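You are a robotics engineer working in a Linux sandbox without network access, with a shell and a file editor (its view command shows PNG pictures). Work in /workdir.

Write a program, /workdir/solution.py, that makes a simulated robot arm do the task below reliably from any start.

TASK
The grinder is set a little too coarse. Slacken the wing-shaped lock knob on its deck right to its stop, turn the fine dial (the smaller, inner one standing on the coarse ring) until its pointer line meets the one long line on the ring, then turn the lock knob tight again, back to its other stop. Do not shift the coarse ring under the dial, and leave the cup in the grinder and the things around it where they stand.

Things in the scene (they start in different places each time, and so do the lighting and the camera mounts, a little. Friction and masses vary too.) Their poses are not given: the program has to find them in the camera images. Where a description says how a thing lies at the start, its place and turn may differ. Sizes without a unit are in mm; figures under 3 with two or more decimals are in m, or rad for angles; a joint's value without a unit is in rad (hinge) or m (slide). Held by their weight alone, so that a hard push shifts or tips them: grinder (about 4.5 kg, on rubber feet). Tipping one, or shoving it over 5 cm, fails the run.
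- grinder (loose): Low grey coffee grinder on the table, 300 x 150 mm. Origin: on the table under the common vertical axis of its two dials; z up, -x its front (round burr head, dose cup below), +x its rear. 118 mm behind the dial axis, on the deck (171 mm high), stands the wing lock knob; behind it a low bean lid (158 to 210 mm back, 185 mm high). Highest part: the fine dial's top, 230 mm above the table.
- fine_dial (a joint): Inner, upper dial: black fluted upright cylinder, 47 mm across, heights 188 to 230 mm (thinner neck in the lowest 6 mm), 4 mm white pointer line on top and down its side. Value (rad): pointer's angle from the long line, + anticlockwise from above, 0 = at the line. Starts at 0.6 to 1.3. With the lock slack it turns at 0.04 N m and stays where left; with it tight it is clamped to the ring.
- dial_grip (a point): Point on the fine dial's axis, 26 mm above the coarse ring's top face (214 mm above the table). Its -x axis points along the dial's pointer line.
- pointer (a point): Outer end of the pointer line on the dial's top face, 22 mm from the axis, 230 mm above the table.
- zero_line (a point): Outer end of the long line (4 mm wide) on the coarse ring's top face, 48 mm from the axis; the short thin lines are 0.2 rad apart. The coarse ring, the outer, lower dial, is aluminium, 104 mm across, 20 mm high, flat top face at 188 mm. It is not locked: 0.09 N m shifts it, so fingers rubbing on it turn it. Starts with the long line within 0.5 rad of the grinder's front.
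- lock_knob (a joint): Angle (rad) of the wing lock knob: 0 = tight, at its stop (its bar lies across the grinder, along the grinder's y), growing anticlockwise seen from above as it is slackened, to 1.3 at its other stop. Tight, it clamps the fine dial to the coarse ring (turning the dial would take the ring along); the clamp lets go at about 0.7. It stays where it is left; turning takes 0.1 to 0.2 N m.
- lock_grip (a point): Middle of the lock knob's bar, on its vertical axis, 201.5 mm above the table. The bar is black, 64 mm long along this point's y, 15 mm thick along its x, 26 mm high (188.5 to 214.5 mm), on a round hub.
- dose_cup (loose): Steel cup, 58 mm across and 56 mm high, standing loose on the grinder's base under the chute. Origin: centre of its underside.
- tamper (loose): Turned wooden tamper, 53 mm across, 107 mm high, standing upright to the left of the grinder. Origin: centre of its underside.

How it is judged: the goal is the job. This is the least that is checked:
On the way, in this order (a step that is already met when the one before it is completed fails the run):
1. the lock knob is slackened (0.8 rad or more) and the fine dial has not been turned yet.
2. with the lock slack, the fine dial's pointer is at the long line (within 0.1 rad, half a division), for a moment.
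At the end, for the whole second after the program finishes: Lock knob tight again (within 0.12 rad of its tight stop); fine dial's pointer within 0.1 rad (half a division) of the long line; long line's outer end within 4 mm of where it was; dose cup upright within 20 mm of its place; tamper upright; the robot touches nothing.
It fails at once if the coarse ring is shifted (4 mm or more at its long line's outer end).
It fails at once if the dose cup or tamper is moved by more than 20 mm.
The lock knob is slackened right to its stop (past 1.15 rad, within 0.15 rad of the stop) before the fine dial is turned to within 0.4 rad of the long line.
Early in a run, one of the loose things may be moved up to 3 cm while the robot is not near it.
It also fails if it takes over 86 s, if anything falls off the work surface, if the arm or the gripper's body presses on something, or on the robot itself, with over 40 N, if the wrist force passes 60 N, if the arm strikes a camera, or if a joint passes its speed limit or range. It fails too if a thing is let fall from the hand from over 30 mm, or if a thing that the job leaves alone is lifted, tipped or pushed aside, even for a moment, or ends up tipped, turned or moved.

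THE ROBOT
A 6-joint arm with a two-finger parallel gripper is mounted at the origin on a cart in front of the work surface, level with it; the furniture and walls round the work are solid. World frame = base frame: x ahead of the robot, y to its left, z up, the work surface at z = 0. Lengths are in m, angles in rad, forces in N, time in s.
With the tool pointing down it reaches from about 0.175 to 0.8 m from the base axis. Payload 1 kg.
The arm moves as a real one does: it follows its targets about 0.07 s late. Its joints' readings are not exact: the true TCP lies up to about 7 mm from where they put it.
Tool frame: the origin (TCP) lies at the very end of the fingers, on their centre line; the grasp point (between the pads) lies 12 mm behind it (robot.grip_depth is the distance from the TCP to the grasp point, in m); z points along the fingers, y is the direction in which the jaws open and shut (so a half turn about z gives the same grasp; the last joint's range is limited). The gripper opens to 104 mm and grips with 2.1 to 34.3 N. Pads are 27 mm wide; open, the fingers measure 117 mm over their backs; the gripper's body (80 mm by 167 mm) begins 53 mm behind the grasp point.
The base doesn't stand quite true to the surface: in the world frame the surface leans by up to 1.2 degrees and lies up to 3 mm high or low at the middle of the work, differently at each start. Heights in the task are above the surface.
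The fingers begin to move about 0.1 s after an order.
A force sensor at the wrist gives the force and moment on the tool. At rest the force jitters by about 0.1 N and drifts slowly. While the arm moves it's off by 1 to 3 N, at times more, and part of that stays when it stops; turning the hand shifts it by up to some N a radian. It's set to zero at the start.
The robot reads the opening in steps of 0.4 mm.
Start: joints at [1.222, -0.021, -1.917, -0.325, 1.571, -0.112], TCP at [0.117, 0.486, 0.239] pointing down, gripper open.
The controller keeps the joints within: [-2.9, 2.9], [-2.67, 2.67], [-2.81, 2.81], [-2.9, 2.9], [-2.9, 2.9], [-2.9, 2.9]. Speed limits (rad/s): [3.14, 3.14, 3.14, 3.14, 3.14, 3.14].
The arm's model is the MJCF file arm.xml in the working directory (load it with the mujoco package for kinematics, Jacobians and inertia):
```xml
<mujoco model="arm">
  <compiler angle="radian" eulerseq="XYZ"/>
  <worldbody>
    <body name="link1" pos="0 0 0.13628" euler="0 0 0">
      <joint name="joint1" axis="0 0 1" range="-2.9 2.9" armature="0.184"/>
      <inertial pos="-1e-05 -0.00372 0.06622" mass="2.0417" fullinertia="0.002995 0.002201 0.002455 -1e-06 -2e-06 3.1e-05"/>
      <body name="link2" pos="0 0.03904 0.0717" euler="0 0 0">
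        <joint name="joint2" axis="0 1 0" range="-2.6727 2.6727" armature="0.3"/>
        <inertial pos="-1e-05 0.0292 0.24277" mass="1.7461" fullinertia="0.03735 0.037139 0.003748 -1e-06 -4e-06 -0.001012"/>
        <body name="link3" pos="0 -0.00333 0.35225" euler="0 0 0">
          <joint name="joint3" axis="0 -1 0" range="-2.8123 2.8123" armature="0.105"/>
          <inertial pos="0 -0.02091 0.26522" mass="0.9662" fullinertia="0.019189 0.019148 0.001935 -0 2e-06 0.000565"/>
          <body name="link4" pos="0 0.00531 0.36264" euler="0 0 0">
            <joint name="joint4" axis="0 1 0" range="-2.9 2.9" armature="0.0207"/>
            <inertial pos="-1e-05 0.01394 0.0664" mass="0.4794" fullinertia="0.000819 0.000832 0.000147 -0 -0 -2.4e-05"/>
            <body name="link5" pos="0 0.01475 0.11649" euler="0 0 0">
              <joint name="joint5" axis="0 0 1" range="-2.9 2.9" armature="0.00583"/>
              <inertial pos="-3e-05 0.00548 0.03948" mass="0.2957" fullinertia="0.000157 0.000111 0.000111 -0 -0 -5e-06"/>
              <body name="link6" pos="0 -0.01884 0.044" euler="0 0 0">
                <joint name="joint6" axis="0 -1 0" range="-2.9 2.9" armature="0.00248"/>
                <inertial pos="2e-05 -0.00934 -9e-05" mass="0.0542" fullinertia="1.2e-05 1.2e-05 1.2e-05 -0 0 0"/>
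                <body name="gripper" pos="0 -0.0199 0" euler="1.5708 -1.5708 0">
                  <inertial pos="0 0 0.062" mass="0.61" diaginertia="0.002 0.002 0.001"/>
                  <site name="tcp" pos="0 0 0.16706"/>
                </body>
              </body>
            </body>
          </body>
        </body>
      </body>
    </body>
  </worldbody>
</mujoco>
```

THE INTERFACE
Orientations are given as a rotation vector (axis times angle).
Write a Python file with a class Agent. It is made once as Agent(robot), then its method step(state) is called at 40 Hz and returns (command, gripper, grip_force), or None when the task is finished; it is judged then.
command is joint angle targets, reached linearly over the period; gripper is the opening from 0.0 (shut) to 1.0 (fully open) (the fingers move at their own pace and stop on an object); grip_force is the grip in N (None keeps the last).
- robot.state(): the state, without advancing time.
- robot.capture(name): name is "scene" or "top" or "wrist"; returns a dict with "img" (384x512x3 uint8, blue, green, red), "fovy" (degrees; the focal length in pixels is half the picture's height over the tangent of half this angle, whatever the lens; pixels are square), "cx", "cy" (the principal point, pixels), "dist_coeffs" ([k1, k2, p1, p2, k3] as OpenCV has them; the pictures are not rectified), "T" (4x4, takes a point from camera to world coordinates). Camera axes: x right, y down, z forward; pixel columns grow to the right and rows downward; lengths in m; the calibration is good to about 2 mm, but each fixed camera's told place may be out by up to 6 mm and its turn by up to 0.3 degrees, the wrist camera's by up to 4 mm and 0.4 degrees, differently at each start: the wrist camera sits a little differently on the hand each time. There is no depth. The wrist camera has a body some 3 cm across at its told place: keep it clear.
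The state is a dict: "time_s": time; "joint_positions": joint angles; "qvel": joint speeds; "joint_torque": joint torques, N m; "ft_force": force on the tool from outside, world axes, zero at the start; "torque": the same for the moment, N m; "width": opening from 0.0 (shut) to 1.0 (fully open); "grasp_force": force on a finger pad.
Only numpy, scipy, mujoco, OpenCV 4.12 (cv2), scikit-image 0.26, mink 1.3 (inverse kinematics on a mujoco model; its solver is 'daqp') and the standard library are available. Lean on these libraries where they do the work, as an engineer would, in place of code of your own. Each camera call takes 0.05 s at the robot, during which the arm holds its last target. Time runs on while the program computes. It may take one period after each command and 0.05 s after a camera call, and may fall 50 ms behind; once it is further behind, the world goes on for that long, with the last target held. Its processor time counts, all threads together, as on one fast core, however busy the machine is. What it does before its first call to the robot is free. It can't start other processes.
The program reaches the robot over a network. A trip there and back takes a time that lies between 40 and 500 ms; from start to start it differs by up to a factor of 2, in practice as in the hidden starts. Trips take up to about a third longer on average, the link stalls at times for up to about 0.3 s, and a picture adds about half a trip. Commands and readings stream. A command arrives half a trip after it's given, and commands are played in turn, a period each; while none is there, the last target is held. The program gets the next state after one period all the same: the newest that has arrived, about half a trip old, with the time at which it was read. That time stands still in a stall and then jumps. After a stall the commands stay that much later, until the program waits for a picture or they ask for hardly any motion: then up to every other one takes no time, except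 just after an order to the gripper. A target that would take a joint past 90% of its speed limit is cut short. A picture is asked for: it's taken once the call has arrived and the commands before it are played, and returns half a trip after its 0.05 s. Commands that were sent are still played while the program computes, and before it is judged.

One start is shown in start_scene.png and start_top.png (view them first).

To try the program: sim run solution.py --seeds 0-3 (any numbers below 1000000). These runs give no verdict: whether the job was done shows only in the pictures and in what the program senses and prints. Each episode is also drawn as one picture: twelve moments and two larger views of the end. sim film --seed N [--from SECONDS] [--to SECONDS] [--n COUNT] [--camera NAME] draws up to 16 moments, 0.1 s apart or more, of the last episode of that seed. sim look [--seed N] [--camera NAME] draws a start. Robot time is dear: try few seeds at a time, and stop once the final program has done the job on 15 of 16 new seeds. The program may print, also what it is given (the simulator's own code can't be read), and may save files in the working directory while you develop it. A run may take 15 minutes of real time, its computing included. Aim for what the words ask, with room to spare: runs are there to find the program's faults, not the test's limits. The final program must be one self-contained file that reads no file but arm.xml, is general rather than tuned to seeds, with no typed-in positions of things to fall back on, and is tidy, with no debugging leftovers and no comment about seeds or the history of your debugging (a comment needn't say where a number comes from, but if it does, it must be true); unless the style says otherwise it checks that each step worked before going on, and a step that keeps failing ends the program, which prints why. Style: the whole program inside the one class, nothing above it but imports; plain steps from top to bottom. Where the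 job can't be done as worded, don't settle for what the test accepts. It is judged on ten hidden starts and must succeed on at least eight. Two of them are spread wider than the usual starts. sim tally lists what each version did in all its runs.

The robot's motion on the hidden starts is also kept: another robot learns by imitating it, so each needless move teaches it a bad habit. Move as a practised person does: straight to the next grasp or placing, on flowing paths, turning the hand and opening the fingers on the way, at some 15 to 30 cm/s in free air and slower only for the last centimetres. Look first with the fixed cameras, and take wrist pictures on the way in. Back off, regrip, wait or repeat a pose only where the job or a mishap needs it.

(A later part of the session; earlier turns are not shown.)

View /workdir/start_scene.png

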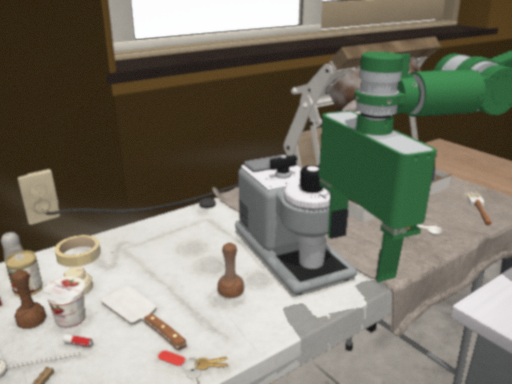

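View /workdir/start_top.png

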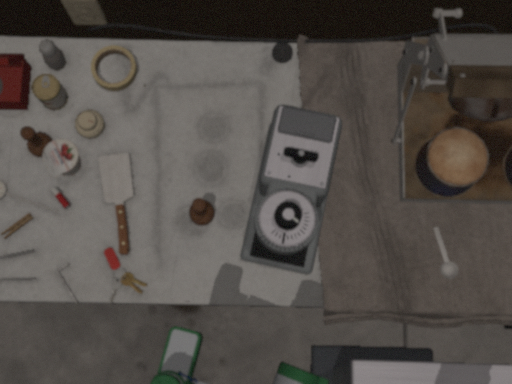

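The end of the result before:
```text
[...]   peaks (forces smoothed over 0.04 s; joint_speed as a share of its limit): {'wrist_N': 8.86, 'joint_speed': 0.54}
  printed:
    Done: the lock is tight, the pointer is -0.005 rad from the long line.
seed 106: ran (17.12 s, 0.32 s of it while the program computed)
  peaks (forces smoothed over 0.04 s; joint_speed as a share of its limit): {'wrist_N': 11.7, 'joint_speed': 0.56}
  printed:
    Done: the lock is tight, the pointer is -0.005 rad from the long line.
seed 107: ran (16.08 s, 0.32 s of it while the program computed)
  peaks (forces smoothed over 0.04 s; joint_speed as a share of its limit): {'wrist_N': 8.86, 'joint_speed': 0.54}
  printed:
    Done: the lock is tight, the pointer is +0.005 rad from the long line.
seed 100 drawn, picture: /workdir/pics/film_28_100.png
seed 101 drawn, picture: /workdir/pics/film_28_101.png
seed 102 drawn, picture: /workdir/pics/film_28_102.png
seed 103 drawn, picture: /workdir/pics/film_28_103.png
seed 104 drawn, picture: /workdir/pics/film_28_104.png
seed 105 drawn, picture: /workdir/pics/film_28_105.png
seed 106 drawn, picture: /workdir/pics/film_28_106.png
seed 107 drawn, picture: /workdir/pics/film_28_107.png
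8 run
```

```bash
cd /workdir; cat solution.py
```

```text
import cv2
import mink
import mujoco
import numpy as np
from scipy.ndimage import convolve1d, gaussian_filter1d
from scipy.optimize import brentq, least_squares


class Agent:
    """Slackens the grinder's lock knob, sets the fine dial to the long line, and locks it again.

    The hand points down throughout, so a pose is (x, y, z, yaw of the tool's x axis, opening).
    Units are m, rad, N and s. Methods that move the robot are generators of commands.
    """

    PERIOD = 0.025
    TRIES = 3
    POINTER_TOLERANCE, KNOB_TOLERANCE = 0.04, 0.08

    # The grinder, with heights above the table.
    KNOB_BEHIND_DIAL = 0.118
    KNOB_TRAVEL = 1.3
    KNOB_TOP, DIAL_TOP, RING_TOP = 0.215, 0.230, 0.188
    KNOB_CAP, DIAL_CAP = 0.0055, 0.0104  # radii of the light caps in the middle of their tops
    BAR_THICKNESS, DIAL_DIAMETER, LINE_WIDTH = 0.015, 0.047, 0.004

    # The hand.
    FULL_OPENING = 0.104
    FINGER_CORNER = (0.0143, 0.0562, -0.0045)  # open finger's green tip as the camera sees it, tool frame
    KNOB_OPENING, DIAL_OPENING = 0.045, 0.082
    KNOB_GRIP, DIAL_GRIP = 18.0, 8.0
    KNOB_DEPTH, DIAL_DEPTH = 0.020, 0.027  # how far the fingertips reach below the part's top

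    # Motion. A pace is (m/s, rad/s).
    FREE, NEAR, FEELING = (0.25, 1.6), (0.08, 1.2), (0.02, 0.25)
    CLEARANCE = 0.018  # of the fingertips over a part's top
    BUMP_FORCE, STOP_TORQUE = 20.0, 0.3
    GIVE = 0.00025  # m/s for each N of side force

    def __init__(self, robot):
        cv2.setNumThreads(1)
        self.robot = robot
        self.arm = mink.Configuration(mujoco.MjModel.from_xml_path("arm.xml"))
        self.sensed_arm = mink.Configuration(self.arm.model)
        self.tcp_task = mink.FrameTask("tcp", "site", position_cost=1.0, orientation_cost=0.3)
        self.mount_correction = np.eye(4)
        self.state = self.pose = None
        self.grip = self.KNOB_GRIP
        self.dial = self.knob = None  # centres of the two parts' top faces
        self.heading = self.line = self.pointer = None  # world angles; heading is to the rear
        self.side = None  # the hand's yaw from the heading when it holds the tight knob
        self.knob_angle = 0.0
        self.commands = self.job()

    def step(self, state):
        self.state = state
        return next(self.commands, None)

    # ---------------------------------------------------------------- the job

    def job(self):
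        """Take the steps in turn. A step that finds it has not worked raises RuntimeError."""
        self.arm.update(self.state["joint_positions"])
        tool = self.sensed_tool(self.state)
        self.pose = np.r_[tool.translation(), tool.rotation().compute_yaw_radians(), self.FULL_OPENING]
        handling = (self.slacken_knob, self.set_dial, self.tighten_knob)
        for step in (self.find_grinder, self.inspect_grinder, *handling):
            for attempt in range(self.TRIES):
                try:
                    if attempt and step != self.find_grinder:
                        yield from self.back_off()
                    if attempt and step in handling:
                        yield from self.inspect_grinder()
                    yield from step()
                    break
                except RuntimeError as reason:
                    print(f"{step.__name__}, try {attempt + 1}: {reason}")
            else:
                print(f"Stopped: {step.__name__} keeps failing.")
                if step in handling:
                    yield from self.back_off()
                return
        error = self.pointer - self.line
        outcome = "Done" if abs(error) < 2 * self.POINTER_TOLERANCE else "The dial has slipped"
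        print(f"{outcome}: the lock is tight, the pointer is {error:+.3f} rad from the long line.")

    def find_grinder(self):
        """Before moving: calibrate the wrist camera, and find the grinder from above."""
        self.calibrate_mount(self.robot.capture("wrist"))
        self.dial, self.heading = self.match_grinder(self.robot.capture("top"))

        # Of the two ways round to hold the knob, take the nearer if the last joint can make the turn.
        knob = self.dial + self.offset(self.heading, self.KNOB_BEHIND_DIAL, 0)
        trial = mink.Configuration(self.arm.model, self.arm.q)
        slack = np.r_[knob, self.heading + np.pi / 2 + self.KNOB_TRAVEL, 0]
        for pose in np.linspace(self.pose, slack, 12):
            self.solve(trial, pose)
        self.side = np.pi / 2 if trial.q[5] > self.arm.model.jnt_range[5, 0] + 0.22 else -np.pi / 2
        yield self.command()

    def inspect_grinder(self):
        """On the way to the knob, take a wrist picture where the dial does not hide the long line."""
        for _ in range(self.TRIES):
            expected = self.dial
            spot = expected + self.offset(self.heading, 0.03, -0.02 * np.sign(self.side), 0.06)
            spot[2] = max(spot[2], self.pose[2])  # after backing off, a new view and new shadows
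            yield from self.move((np.r_[spot, self.heading + self.side, self.FULL_OPENING], self.FREE))
            picture = yield from self.look()
            self.dial = self.find_cap(picture, expected, 0.055, self.DIAL_CAP)
            if np.linalg.norm(self.dial - expected) < 0.022:  # further off, a finger may hide the knob
                self.measure_grinder(picture)
                return
        raise RuntimeError("the grinder is never where it was last seen")

    def slacken_knob(self):
        yield from self.take_knob()
        yield from self.turn_knob_to_stop(self.KNOB_TRAVEL, direction=1)
        yield from self.release(self.DIAL_OPENING)

    def set_dial(self):
        # Coming from the slack knob, the open fingers pass either side of the dial with no lift.
        hold = np.r_[self.dial - (0, 0, self.DIAL_DEPTH), self.knob_yaw(), self.DIAL_OPENING]
        above = hold.copy()
        above[2] = np.clip(self.pose[2], hold[2], self.dial[2] + self.CLEARANCE)
        yield from self.move((above, self.FREE), (hold, self.NEAR))
        yield from self.grasp(self.DIAL_DIAMETER, self.DIAL_GRIP)
        for _ in range(self.TRIES):
            yield from self.move((self.pose + (0, 0, 0, self.line - self.pointer, 0), self.NEAR))
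            self.read_pointer((yield from self.look()))
            if abs(self.pointer - self.line) < self.POINTER_TOLERANCE:
                break
        else:
            raise RuntimeError("the pointer does not come to the long line")
        yield from self.release(self.DIAL_OPENING)

    def tighten_knob(self):
        yield from self.take_knob()
        yield from self.turn_knob_to_stop(0.0, direction=-1)
        yield from self.release(self.KNOB_OPENING)

        # Lift clear, and see that the bar and the pointer stayed where they were put.
        yield from self.move((self.pose + (0, 0, 0.09, 0, 0), self.FREE))
        picture = yield from self.look()
        self.read_pointer(picture)
        self.read_knob(picture)
        if abs(self.knob_angle) > self.KNOB_TOLERANCE:
            raise RuntimeError(f"the knob stands {self.knob_angle:.2f} rad from its tight stop")

    # ---------------------------------------------------------------- handling

    def knob_yaw(self):
        return self.heading + self.side + self.knob_angle

    def take_knob(self):
        """Rise clear of the dial if need be, come down over the bar and grip it."""
        clear = self.pose.copy()
        clear[2] = max(clear[2], self.dial[2] + self.CLEARANCE)
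        above = np.r_[self.knob + (0, 0, self.CLEARANCE), self.knob_yaw(), self.KNOB_OPENING]
        hold = above - (0, 0, self.CLEARANCE + self.KNOB_DEPTH, 0, 0)
        yield from self.move((clear, self.FREE), (above, self.FREE), (hold, self.NEAR))
        yield from self.grasp(self.BAR_THICKNESS, self.KNOB_GRIP)

    def turn_knob_to_stop(self, stop, direction):
        """Turn the held knob, slowly at the last, until the wrist feels the stop."""
        yaw = self.heading + self.side + stop
        nearly, beyond = self.pose.copy(), self.pose.copy()
        nearly[3], beyond[3] = yaw - direction * 0.06, yaw + direction * 0.06

        def blocked():
            return -direction * self.state["torque"][2] > self.STOP_TORQUE

        felt = yield from self.move((nearly, self.NEAR), (beyond, self.FEELING), until=blocked)
        felt = felt or (yield from self.wait_for(blocked))
        hand = self.sensed_tool(self.state).rotation().compute_yaw_radians()
        self.knob_angle = np.clip(stop + np.angle(np.exp(1j * (hand - yaw))), 0, self.KNOB_TRAVEL)
        if not felt:
            raise RuntimeError("the knob's stop was not felt")
        if abs(self.knob_angle - stop) > self.KNOB_TOLERANCE:
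            raise RuntimeError(f"the knob sticks at {self.knob_angle:.2f} rad")

    def grasp(self, thickness, force):
        def holding():
            return self.state["grasp_force"] > 0.7 * force and abs(self.gap() - thickness) < 0.003

        self.pose[4], self.grip = 0.0, force
        if not (yield from self.wait_for(holding)):
            raise RuntimeError(f"the fingers shut to {self.gap():.3f} m, not {thickness:.3f} m")

    def release(self, opening):
        """Open the fingers, and go on as soon as they are off the part."""
        free = min(self.gap() + 0.004, opening - 0.002)
        self.pose[4] = opening
        if not (yield from self.wait_for(lambda: self.gap() > free)):
            raise RuntimeError("the fingers do not open")

    def back_off(self):
        """After a failed step: let go and rise straight up."""
        yield from self.release(max(self.gap(), self.DIAL_OPENING))
        rise = max(0.015, self.dial[2] + self.CLEARANCE - self.pose[2])
        yield from self.move((self.pose + (0, 0, rise, 0, 0), self.NEAR), guarded=False)

    def gap(self):
        return self.state["width"] * self.FULL_OPENING

    # ---------------------------------------------------------------- motion

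    def move(self, *legs, until=None, guarded=True):
        """Flow through (pose, pace) legs with rounded corners. True if `until` ended the move."""
        poses, times = [self.pose], [0.0]
        for pose, (speed, turn_rate) in legs:
            change = pose - poses[-1]
            times.append(times[-1] + max(np.linalg.norm(change[:3]) / speed, abs(change[3]) / turn_rate, 1e-3))
            poses.append(pose)
        window = np.hanning(17)
        lead = len(window) // 2 * self.PERIOD
        ticks = np.arange(self.PERIOD - lead, times[-1] + lead, self.PERIOD)
        path = np.column_stack([np.interp(ticks, times, values) for values in np.transpose(poses)])
        give = np.zeros(5)
        for pose in convolve1d(path, window / window.sum(), axis=0, mode="nearest"):
            if self.state["grasp_force"] > 1 and pose[4] == 0:  # holding a part: give way to side forces
                push = self.state["ft_force"][:2]
                give[:2] += self.GIVE * self.PERIOD * (push - np.clip(push, -1.5, 1.5))
            self.pose = pose + give
            yield self.command()
            if guarded and np.linalg.norm(self.state["ft_force"]) > self.BUMP_FORCE:
                raise RuntimeError("the hand pushes against something")
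            if until and until():
                return True
        return False

    def wait_for(self, condition, patience=2.0):
        """Hold the pose until the readings, which arrive late, meet the condition."""
        for _ in range(round(patience / self.PERIOD)):
            yield self.command()
            if condition():
                return True
        return False

    def command(self):
        self.solve(self.arm, self.pose)
        return self.arm.q, self.pose[4] / self.FULL_OPENING, self.grip

    def solve(self, arm, pose):
        """Bring an arm model's joints to a nearby pose."""
        rotation = mink.SO3.from_rpy_radians(np.pi, 0, pose[3])
        self.tcp_task.set_target(mink.SE3.from_rotation_and_translation(rotation, pose[:3]))
        for _ in range(3):
            arm.integrate_inplace(mink.solve_ik(arm, [self.tcp_task], 1.0, "daqp", damping=1e-6), 1.0)

    def sensed_tool(self, state):
        self.sensed_arm.update(state["joint_positions"])
        return self.sensed_arm.get_transform_frame_to_world("tcp", "site")

    # ---------------------------------------------------------------- vision

    @staticmethod
    def focal_length(picture):
        return picture["img"].shape[0] / 2 / np.tan(np.radians(picture["fovy"]) / 2)

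    def project(self, picture, points):
        """Pixels of world points (vectorised: cv2.projectPoints is slow on dense grids)."""
        local = (points - picture["T"][:3, 3]) @ picture["T"][:3, :3]
        x, y = local[..., 0] / local[..., 2], local[..., 1] / local[..., 2]
        k1, k2, p1, p2, k3 = picture["dist_coeffs"]
        r2 = x * x + y * y
        gain = 1 + r2 * (k1 + r2 * (k2 + r2 * k3)) + 2 * (p1 * y + p2 * x)
        bent = np.stack([x * gain + p2 * r2, y * gain + p1 * r2], -1)
        return bent * self.focal_length(picture) + (picture["cx"], picture["cy"])

    def brightness(self, picture, x, y, z):
        """Log brightness on a 2-D array of points at height z; in logs a shadow keeps contrasts."""
        pixels = self.project(picture, np.stack(np.broadcast_arrays(x, y, z), -1))
        grey = cv2.cvtColor(picture["img"], cv2.COLOR_BGR2GRAY).astype(np.float32)
        return np.log(30 + cv2.remap(grey, pixels.astype(np.float32), None, cv2.INTER_LINEAR,
                                     borderMode=cv2.BORDER_REPLICATE))

    def match_grinder(self, picture):
        """Rough dial position and heading: a black ring and a black bar, each on a light ground."""
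        cell, reach = 0.003, 0.3
        eye, gaze = picture["T"][:3, 3], picture["T"][:3, 2]
        centre = eye + gaze * (self.KNOB_TOP - eye[2]) / gaze[2]
        u, v = np.meshgrid(np.arange(-16, 50) * cell, np.arange(-16, 17) * cell, indexing="ij")
        radius, from_bar = np.hypot(u, v), abs(u - self.KNOB_BEHIND_DIAL)
        black = ((radius > 0.010) & (radius < 0.025)) | ((from_bar < 0.009) & (abs(v) < 0.032))
        known = (radius < 0.046) | (from_bar < 0.030)
        span = np.arange(-reach - 0.16, reach + 0.16, cell)
        plan = self.brightness(picture, centre[0] + span[:, None], centre[1] + span, self.KNOB_TOP)
        middle = -span[0] / cell
        matches = []
        for heading in np.linspace(-1.1, 1.1, 23):
            turn = cv2.getRotationMatrix2D((middle, middle), -np.degrees(heading), 1)
            turned = cv2.warpAffine(plan - plan.mean(), turn, plan.shape, borderMode=cv2.BORDER_REFLECT)
            scores = cv2.matchTemplate(turned, np.float32(~black), cv2.TM_CCOEFF_NORMED,
                                       mask=np.float32(known))
            along, across = span[16:16 + scores.shape[0]], span[16:16 + scores.shape[1]]
            scores[~np.isfinite(scores) | (np.hypot(along[:, None], across) > reach)] = 0
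            _, score, _, (j, i) = cv2.minMaxLoc(scores)
            matches.append((score, heading, along[i], across[j]))
        score, heading, along, across = max(matches)
        if score < 0.5:
            raise RuntimeError("the grinder is not to be seen")
        return np.r_[centre[:2], self.DIAL_TOP] + self.offset(heading, along, across), heading

    def find_cap(self, picture, guess, reach, radius):
        """Centre of the light round cap on a black part, near the guess and at its height."""
        x, y, z = guess
        angles = np.linspace(0, 2 * np.pi, 60, endpoint=False)
        rays = np.c_[np.cos(angles), np.sin(angles)]

        # Roughly: the circle all round which the brightness falls straight outwards.
        cell = 0.0007
        border, half = round(radius / cell), round(reach / cell)
        span = np.arange(-border - half, border + half + 1) * cell
        patch = cv2.GaussianBlur(self.brightness(picture, x + span[:, None], y + span, z), (0, 0), 1.0)
        slope = np.array(np.gradient(patch))
        steepness = np.hypot(*slope) + 1e-6
        slope, weight = slope / steepness, np.minimum(steepness, 0.12)
        votes = np.zeros((2 * half + 1, 2 * half + 1), np.float32)
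        for ray in np.float32(rays):
            i, j = border + np.round(ray * radius / cell).astype(int)
            window = np.s_[i:i + len(votes), j:j + len(votes)]
            outwards = -ray[0] * slope[0][window] - ray[1] * slope[1][window]
            votes += weight[window] * np.maximum(outwards - 0.9, 0)
        _, _, _, (j, i) = cv2.minMaxLoc(votes)
        x, y = x + span[border + i], y + span[border + j]

        # Finely: a circle through the steepest point of each ray.
        radii = radius + np.linspace(-0.002, 0.002, 41)
        profiles = self.brightness(picture, x + rays[:, :1] * radii, y + rays[:, 1:] * radii, z)
        slopes = gaussian_filter1d(profiles, 2, order=1)
        rim = ((x, y) + rays * radii[slopes.argmin(1), None])[slopes.min(1) < -0.03]
        if len(rim) < 30:
            raise RuntimeError("the cap on the knob or dial is not to be seen")
        fit = least_squares(lambda c: np.linalg.norm(rim - c[:2], axis=1) - c[2], (x, y, radius),
                            loss="cauchy", f_scale=0.0002, x_scale=0.001, gtol=None)
        if abs(fit.x[2] / radius - 1) > 0.15 or np.sum(abs(fit.fun) < 0.0004) < 30:
            raise RuntimeError("what was taken for the cap on the knob or dial has the wrong shape")
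        return np.r_[fit.x[:2], z]

    def find_stripe(self, picture, centre, radii, width, light, guess, reach):
        """World angle, within reach of the guess, of a light or dark stripe running out from centre."""
        angles = guess + np.arange(-reach, reach, 0.005)
        across = np.linspace(-1, 1, 16, endpoint=False) * width + width / 16
        spots = np.exp(1j * angles)[:, None] * (radii[:, None] + 1j * across).ravel()
        values = self.brightness(picture, centre[0] + spots.real, centre[1] + spots.imag, centre[2])
        profiles = values.reshape(len(angles), len(radii), -1).mean(1)
        inside = abs(across) < width / 2
        contrast = profiles[:, inside].mean(1) - profiles[:, ~inside].mean(1)
        contrast = gaussian_filter1d(contrast if light else -contrast, 2)
        if contrast.max() < 0.3:
            raise RuntimeError("the pointer, the long line or the knob's bar is not to be seen")
        return angles[contrast.argmax()]

    @staticmethod
    def find_fingertip(picture, guess):
        """Pixel of the top of the green finger near the guess. The threshold is local, for glare."""
        left, top = np.round(guess).astype(int) - (40, 30)
        blue, green, red = cv2.split(np.float32(picture["img"][top:top + 70, left:left + 80]))
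        greenness = cv2.GaussianBlur((green - np.maximum(blue, red)) / (green + 20), (0, 0), 0.8)
        _, blobs = cv2.connectedComponents(np.uint8(greenness > np.percentile(greenness, (50, 98)).mean()))
        rows, columns = np.nonzero(blobs == 1 + np.bincount(blobs.ravel())[1:].argmax())
        tip = rows <= rows[2] + 2
        return left + columns[tip].mean(), top + rows[tip].mean() - 1.5

    def calibrate_mount(self, picture):
        """Find the shift of the wrist camera that puts the open fingertips where it sees them."""
        tool = self.sensed_tool(self.robot.state())
        corners = np.array([tool.apply(np.multiply(self.FINGER_CORNER, (1, s, 1))) for s in (-1, 1)])
        seen = [self.find_fingertip(picture, guess) for guess in self.project(picture, corners)]
        axes = picture["T"][:3, :3]
        fit = least_squares(lambda shift: (self.project(picture, corners - axes @ shift) - seen).ravel(),
                            np.zeros(3), x_scale=0.001)
        if np.linalg.norm(fit.x) > 0.015 or abs(fit.fun).max() > 3:
            raise RuntimeError("the fingertips are not where the wrist camera should see them")
        self.mount_correction[:3, 3] = fit.x

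    def look(self):
        """Let the arm catch up with its target, and take a wrist picture."""
        for _ in range(3):
            yield self.command()
        picture = self.robot.capture("wrist")
        return {**picture, "T": picture["T"] @ self.mount_correction}

    def measure_grinder(self, picture):
        """In the picture the dial was found in: place knob and dial, read long line and pointer."""
        to_knob = self.offset(self.heading, self.KNOB_BEHIND_DIAL, 0, self.KNOB_TOP - self.DIAL_TOP)
        self.knob = self.find_cap(picture, self.dial + to_knob, 0.025, self.KNOB_CAP)
        eye = picture["T"][:3, 3]
        rays = (self.dial - eye, self.knob - eye)

        # The known spacing of the two caps tells how far along its ray each one is.
        def caps(rise):
            return [eye + ray * (1 + rise / ray[2]) for ray in rays]

        def spacing_error(rise):
            return np.linalg.norm(np.subtract(*caps(rise))[:2]) - self.KNOB_BEHIND_DIAL

        if spacing_error(-0.02) * spacing_error(0.02) > 0:
            raise RuntimeError("the knob and dial are not seen the right distance apart")
        self.dial, self.knob = caps(brentq(spacing_error, -0.02, 0.02))
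        self.heading = np.arctan2(self.knob[1] - self.dial[1], self.knob[0] - self.dial[0])
        ring = self.dial + (0, 0, self.RING_TOP - self.DIAL_TOP)
        self.line = self.find_stripe(picture, ring, np.linspace(0.040, 0.047, 8), self.LINE_WIDTH,
                                     light=False, guess=self.heading + np.pi, reach=0.9)
        self.read_pointer(picture)

    def read_pointer(self, picture):
        centre = self.find_cap(picture, self.dial, 0.01, self.DIAL_CAP)
        self.pointer = self.find_stripe(picture, centre, np.linspace(0.013, 0.021, 9), self.LINE_WIDTH,
                                        light=True, guess=self.line + 0.6, reach=1.3)

    def read_knob(self, picture):
        """The bar's angle, from a picture that looks along it; its rounded top is widest lower down."""
        centre = self.find_cap(picture, self.knob, 0.01, self.KNOB_CAP) - (0, 0, self.BAR_THICKNESS / 2)
        wings = np.outer((-1, 1), np.linspace(0.018, 0.026, 5)).ravel()
        tight = self.heading + np.pi / 2
        self.knob_angle = self.find_stripe(picture, centre, wings, self.BAR_THICKNESS,
                                           light=False, guess=tight + 0.6, reach=0.9) - tight

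    @staticmethod
    def offset(heading, along, across, up=0.0):
        """World vector from its parts along and across a heading."""
        cos, sin = np.cos(heading), np.sin(heading)
        return np.array([along * cos - across * sin, along * sin + across * cos, up])
```

```bash
cd /workdir; sim run solution.py --seeds 108-115 | grep -v -E "drawn|printed"; sim tally; python -c "
import cv2,glob,numpy as np
F=[cv2.imread(glob.glob(f'pics/film_*_{s}.png')[0]) for s in range(100,116)]
for n,I in (('a',[cv2.resize(f[735:1035,:600],(480,240),interpolation=3) for f in F]),('b',[f[675:1035,720:1120] for f in F])):
  cv2.imwrite(n+'.png',np.vstack([np.hstack(I[i:i+4]) for i in range(0,16,4)]))"
```

View /workdir/a.png

View /workdir/b.png

```text
seed 108: ran (15.54 s, 0.32 s of it while the program computed)
  peaks (forces smoothed over 0.04 s; joint_speed as a share of its limit): {'wrist_N': 7.75, 'joint_speed': 0.61}
    Done: the lock is tight, the pointer is -0.000 rad from the long line.
seed 109: ran (16.83 s, 0.32 s of it while the program computed)
  peaks (forces smoothed over 0.04 s; joint_speed as a share of its limit): {'wrist_N': 7.89, 'joint_speed': 0.5}
    Done: the lock is tight, the pointer is +0.005 rad from the long line.
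seed 110: ran (16.42 s, 0.33 s of it while the program computed)
  peaks (forces smoothed over 0.04 s; joint_speed as a share of its limit): {'wrist_N': 5.15, 'joint_speed': 0.53}
    Done: the lock is tight, the pointer is +0.020 rad from the long line.
seed 111: ran (17.25 s, 0.33 s of it while the program computed)
  peaks (forces smoothed over 0.04 s; joint_speed as a share of its limit): {'wrist_N': 7.33, 'joint_speed': 0.51}
    Done: the lock is tight, the pointer is -0.000 rad from the long line.
seed 112: ran (16.47 s, 0.29 s of it while the program computed)
  peaks (forces smoothed over 0.04 s; joint_speed as a share of its limit): {'wrist_N': 10.59, 'joint_speed': 0.58}
    Done: the lock is tight, the pointer is -0.015 rad from the long line.
seed 113: ran (17.27 s, 0.3 s of it while the program computed)
  peaks (forces smoothed over 0.04 s; joint_speed as a share of its limit): {'wrist_N': 9.96, 'joint_speed': 0.53}
    Done: the lock is tight, the pointer is +0.005 rad from the long line.
seed 114: ran (15.09 s, 0.34 s of it while the program computed)
  peaks (forces smoothed over 0.04 s; joint_speed as a share of its limit): {'wrist_N': 6.1, 'joint_speed': 0.45}
    Done: the lock is tight, the pointer is +0.010 rad from the long line.
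seed 115: ran (17.27 s, 0.33 s of it while the program computed)
  peaks (forces smoothed over 0.04 s; joint_speed as a share of its limit): {'wrist_N': 11.15, 'joint_speed': 0.5}
    Done: the lock is tight, the pointer is +0.005 rad from the long line.
8 run
version 1, probe.py: 8 runs, on seeds 0-7; peak wrist force 0 N, highest fall 0 mm, largest shift of a thing to be left alone 0 mm
version 2, probe2.py: 3 runs, on seeds 1-3; peak wrist force 1 N, highest fall 0 mm, largest shift of a thing to be left alone 0 mm
version 3, dev.py: 3 runs, on seeds 1-3; peak wrist force 12 N, highest fall 0 mm, largest shift of a thing to be left alone 0 mm
version 4, dev.py: 4 runs, on seeds 4-7; peak wrist force 10 N, highest fall 0 mm, largest shift of a thing to be left alone 0 mm
version 5, dev2.py: 2 runs, on seeds 8-9; peak wrist force 12 N, highest fall 0 mm, largest shift of a thing to be left alone 0 mm
version 6, solution.py as it stands: 16 runs, on seeds 100-115; peak wrist force 12 N, highest fall 0 mm, largest shift of a thing to be left alone 0 mm
```

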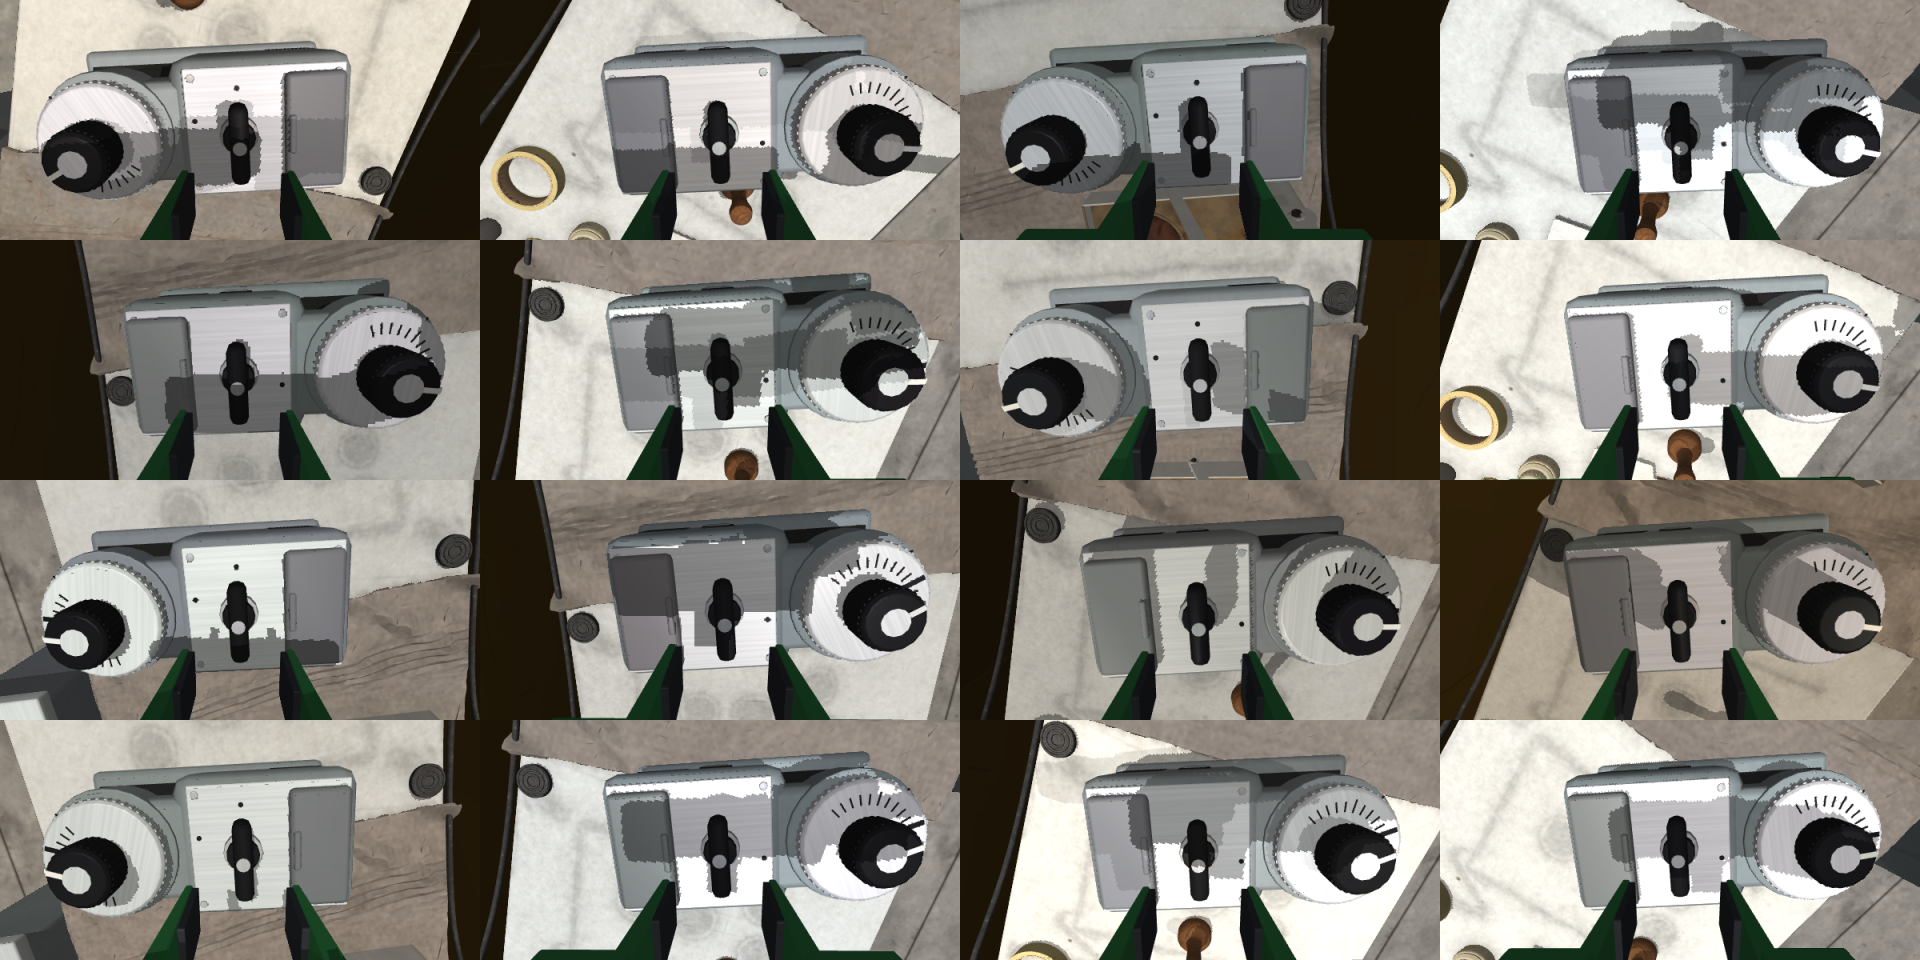

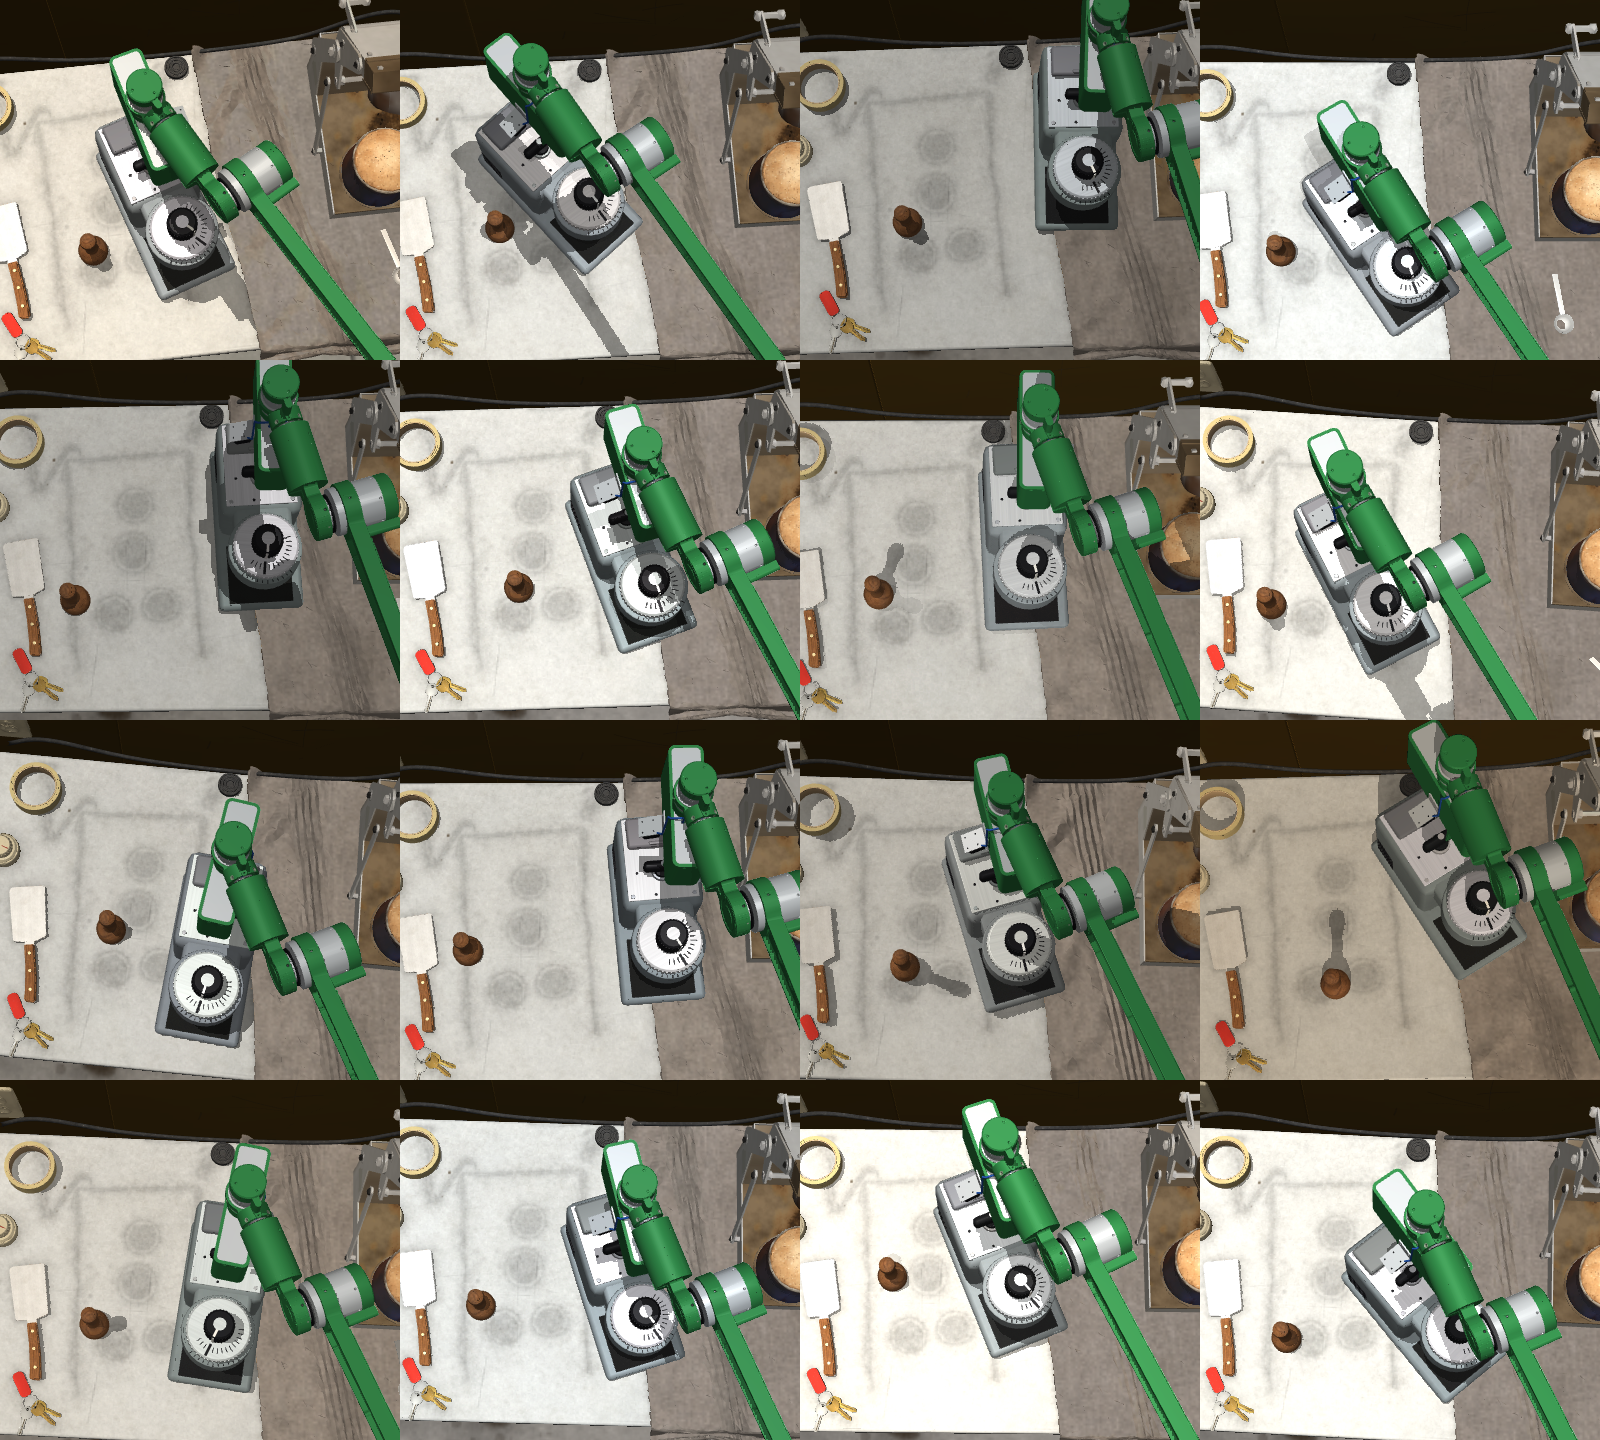

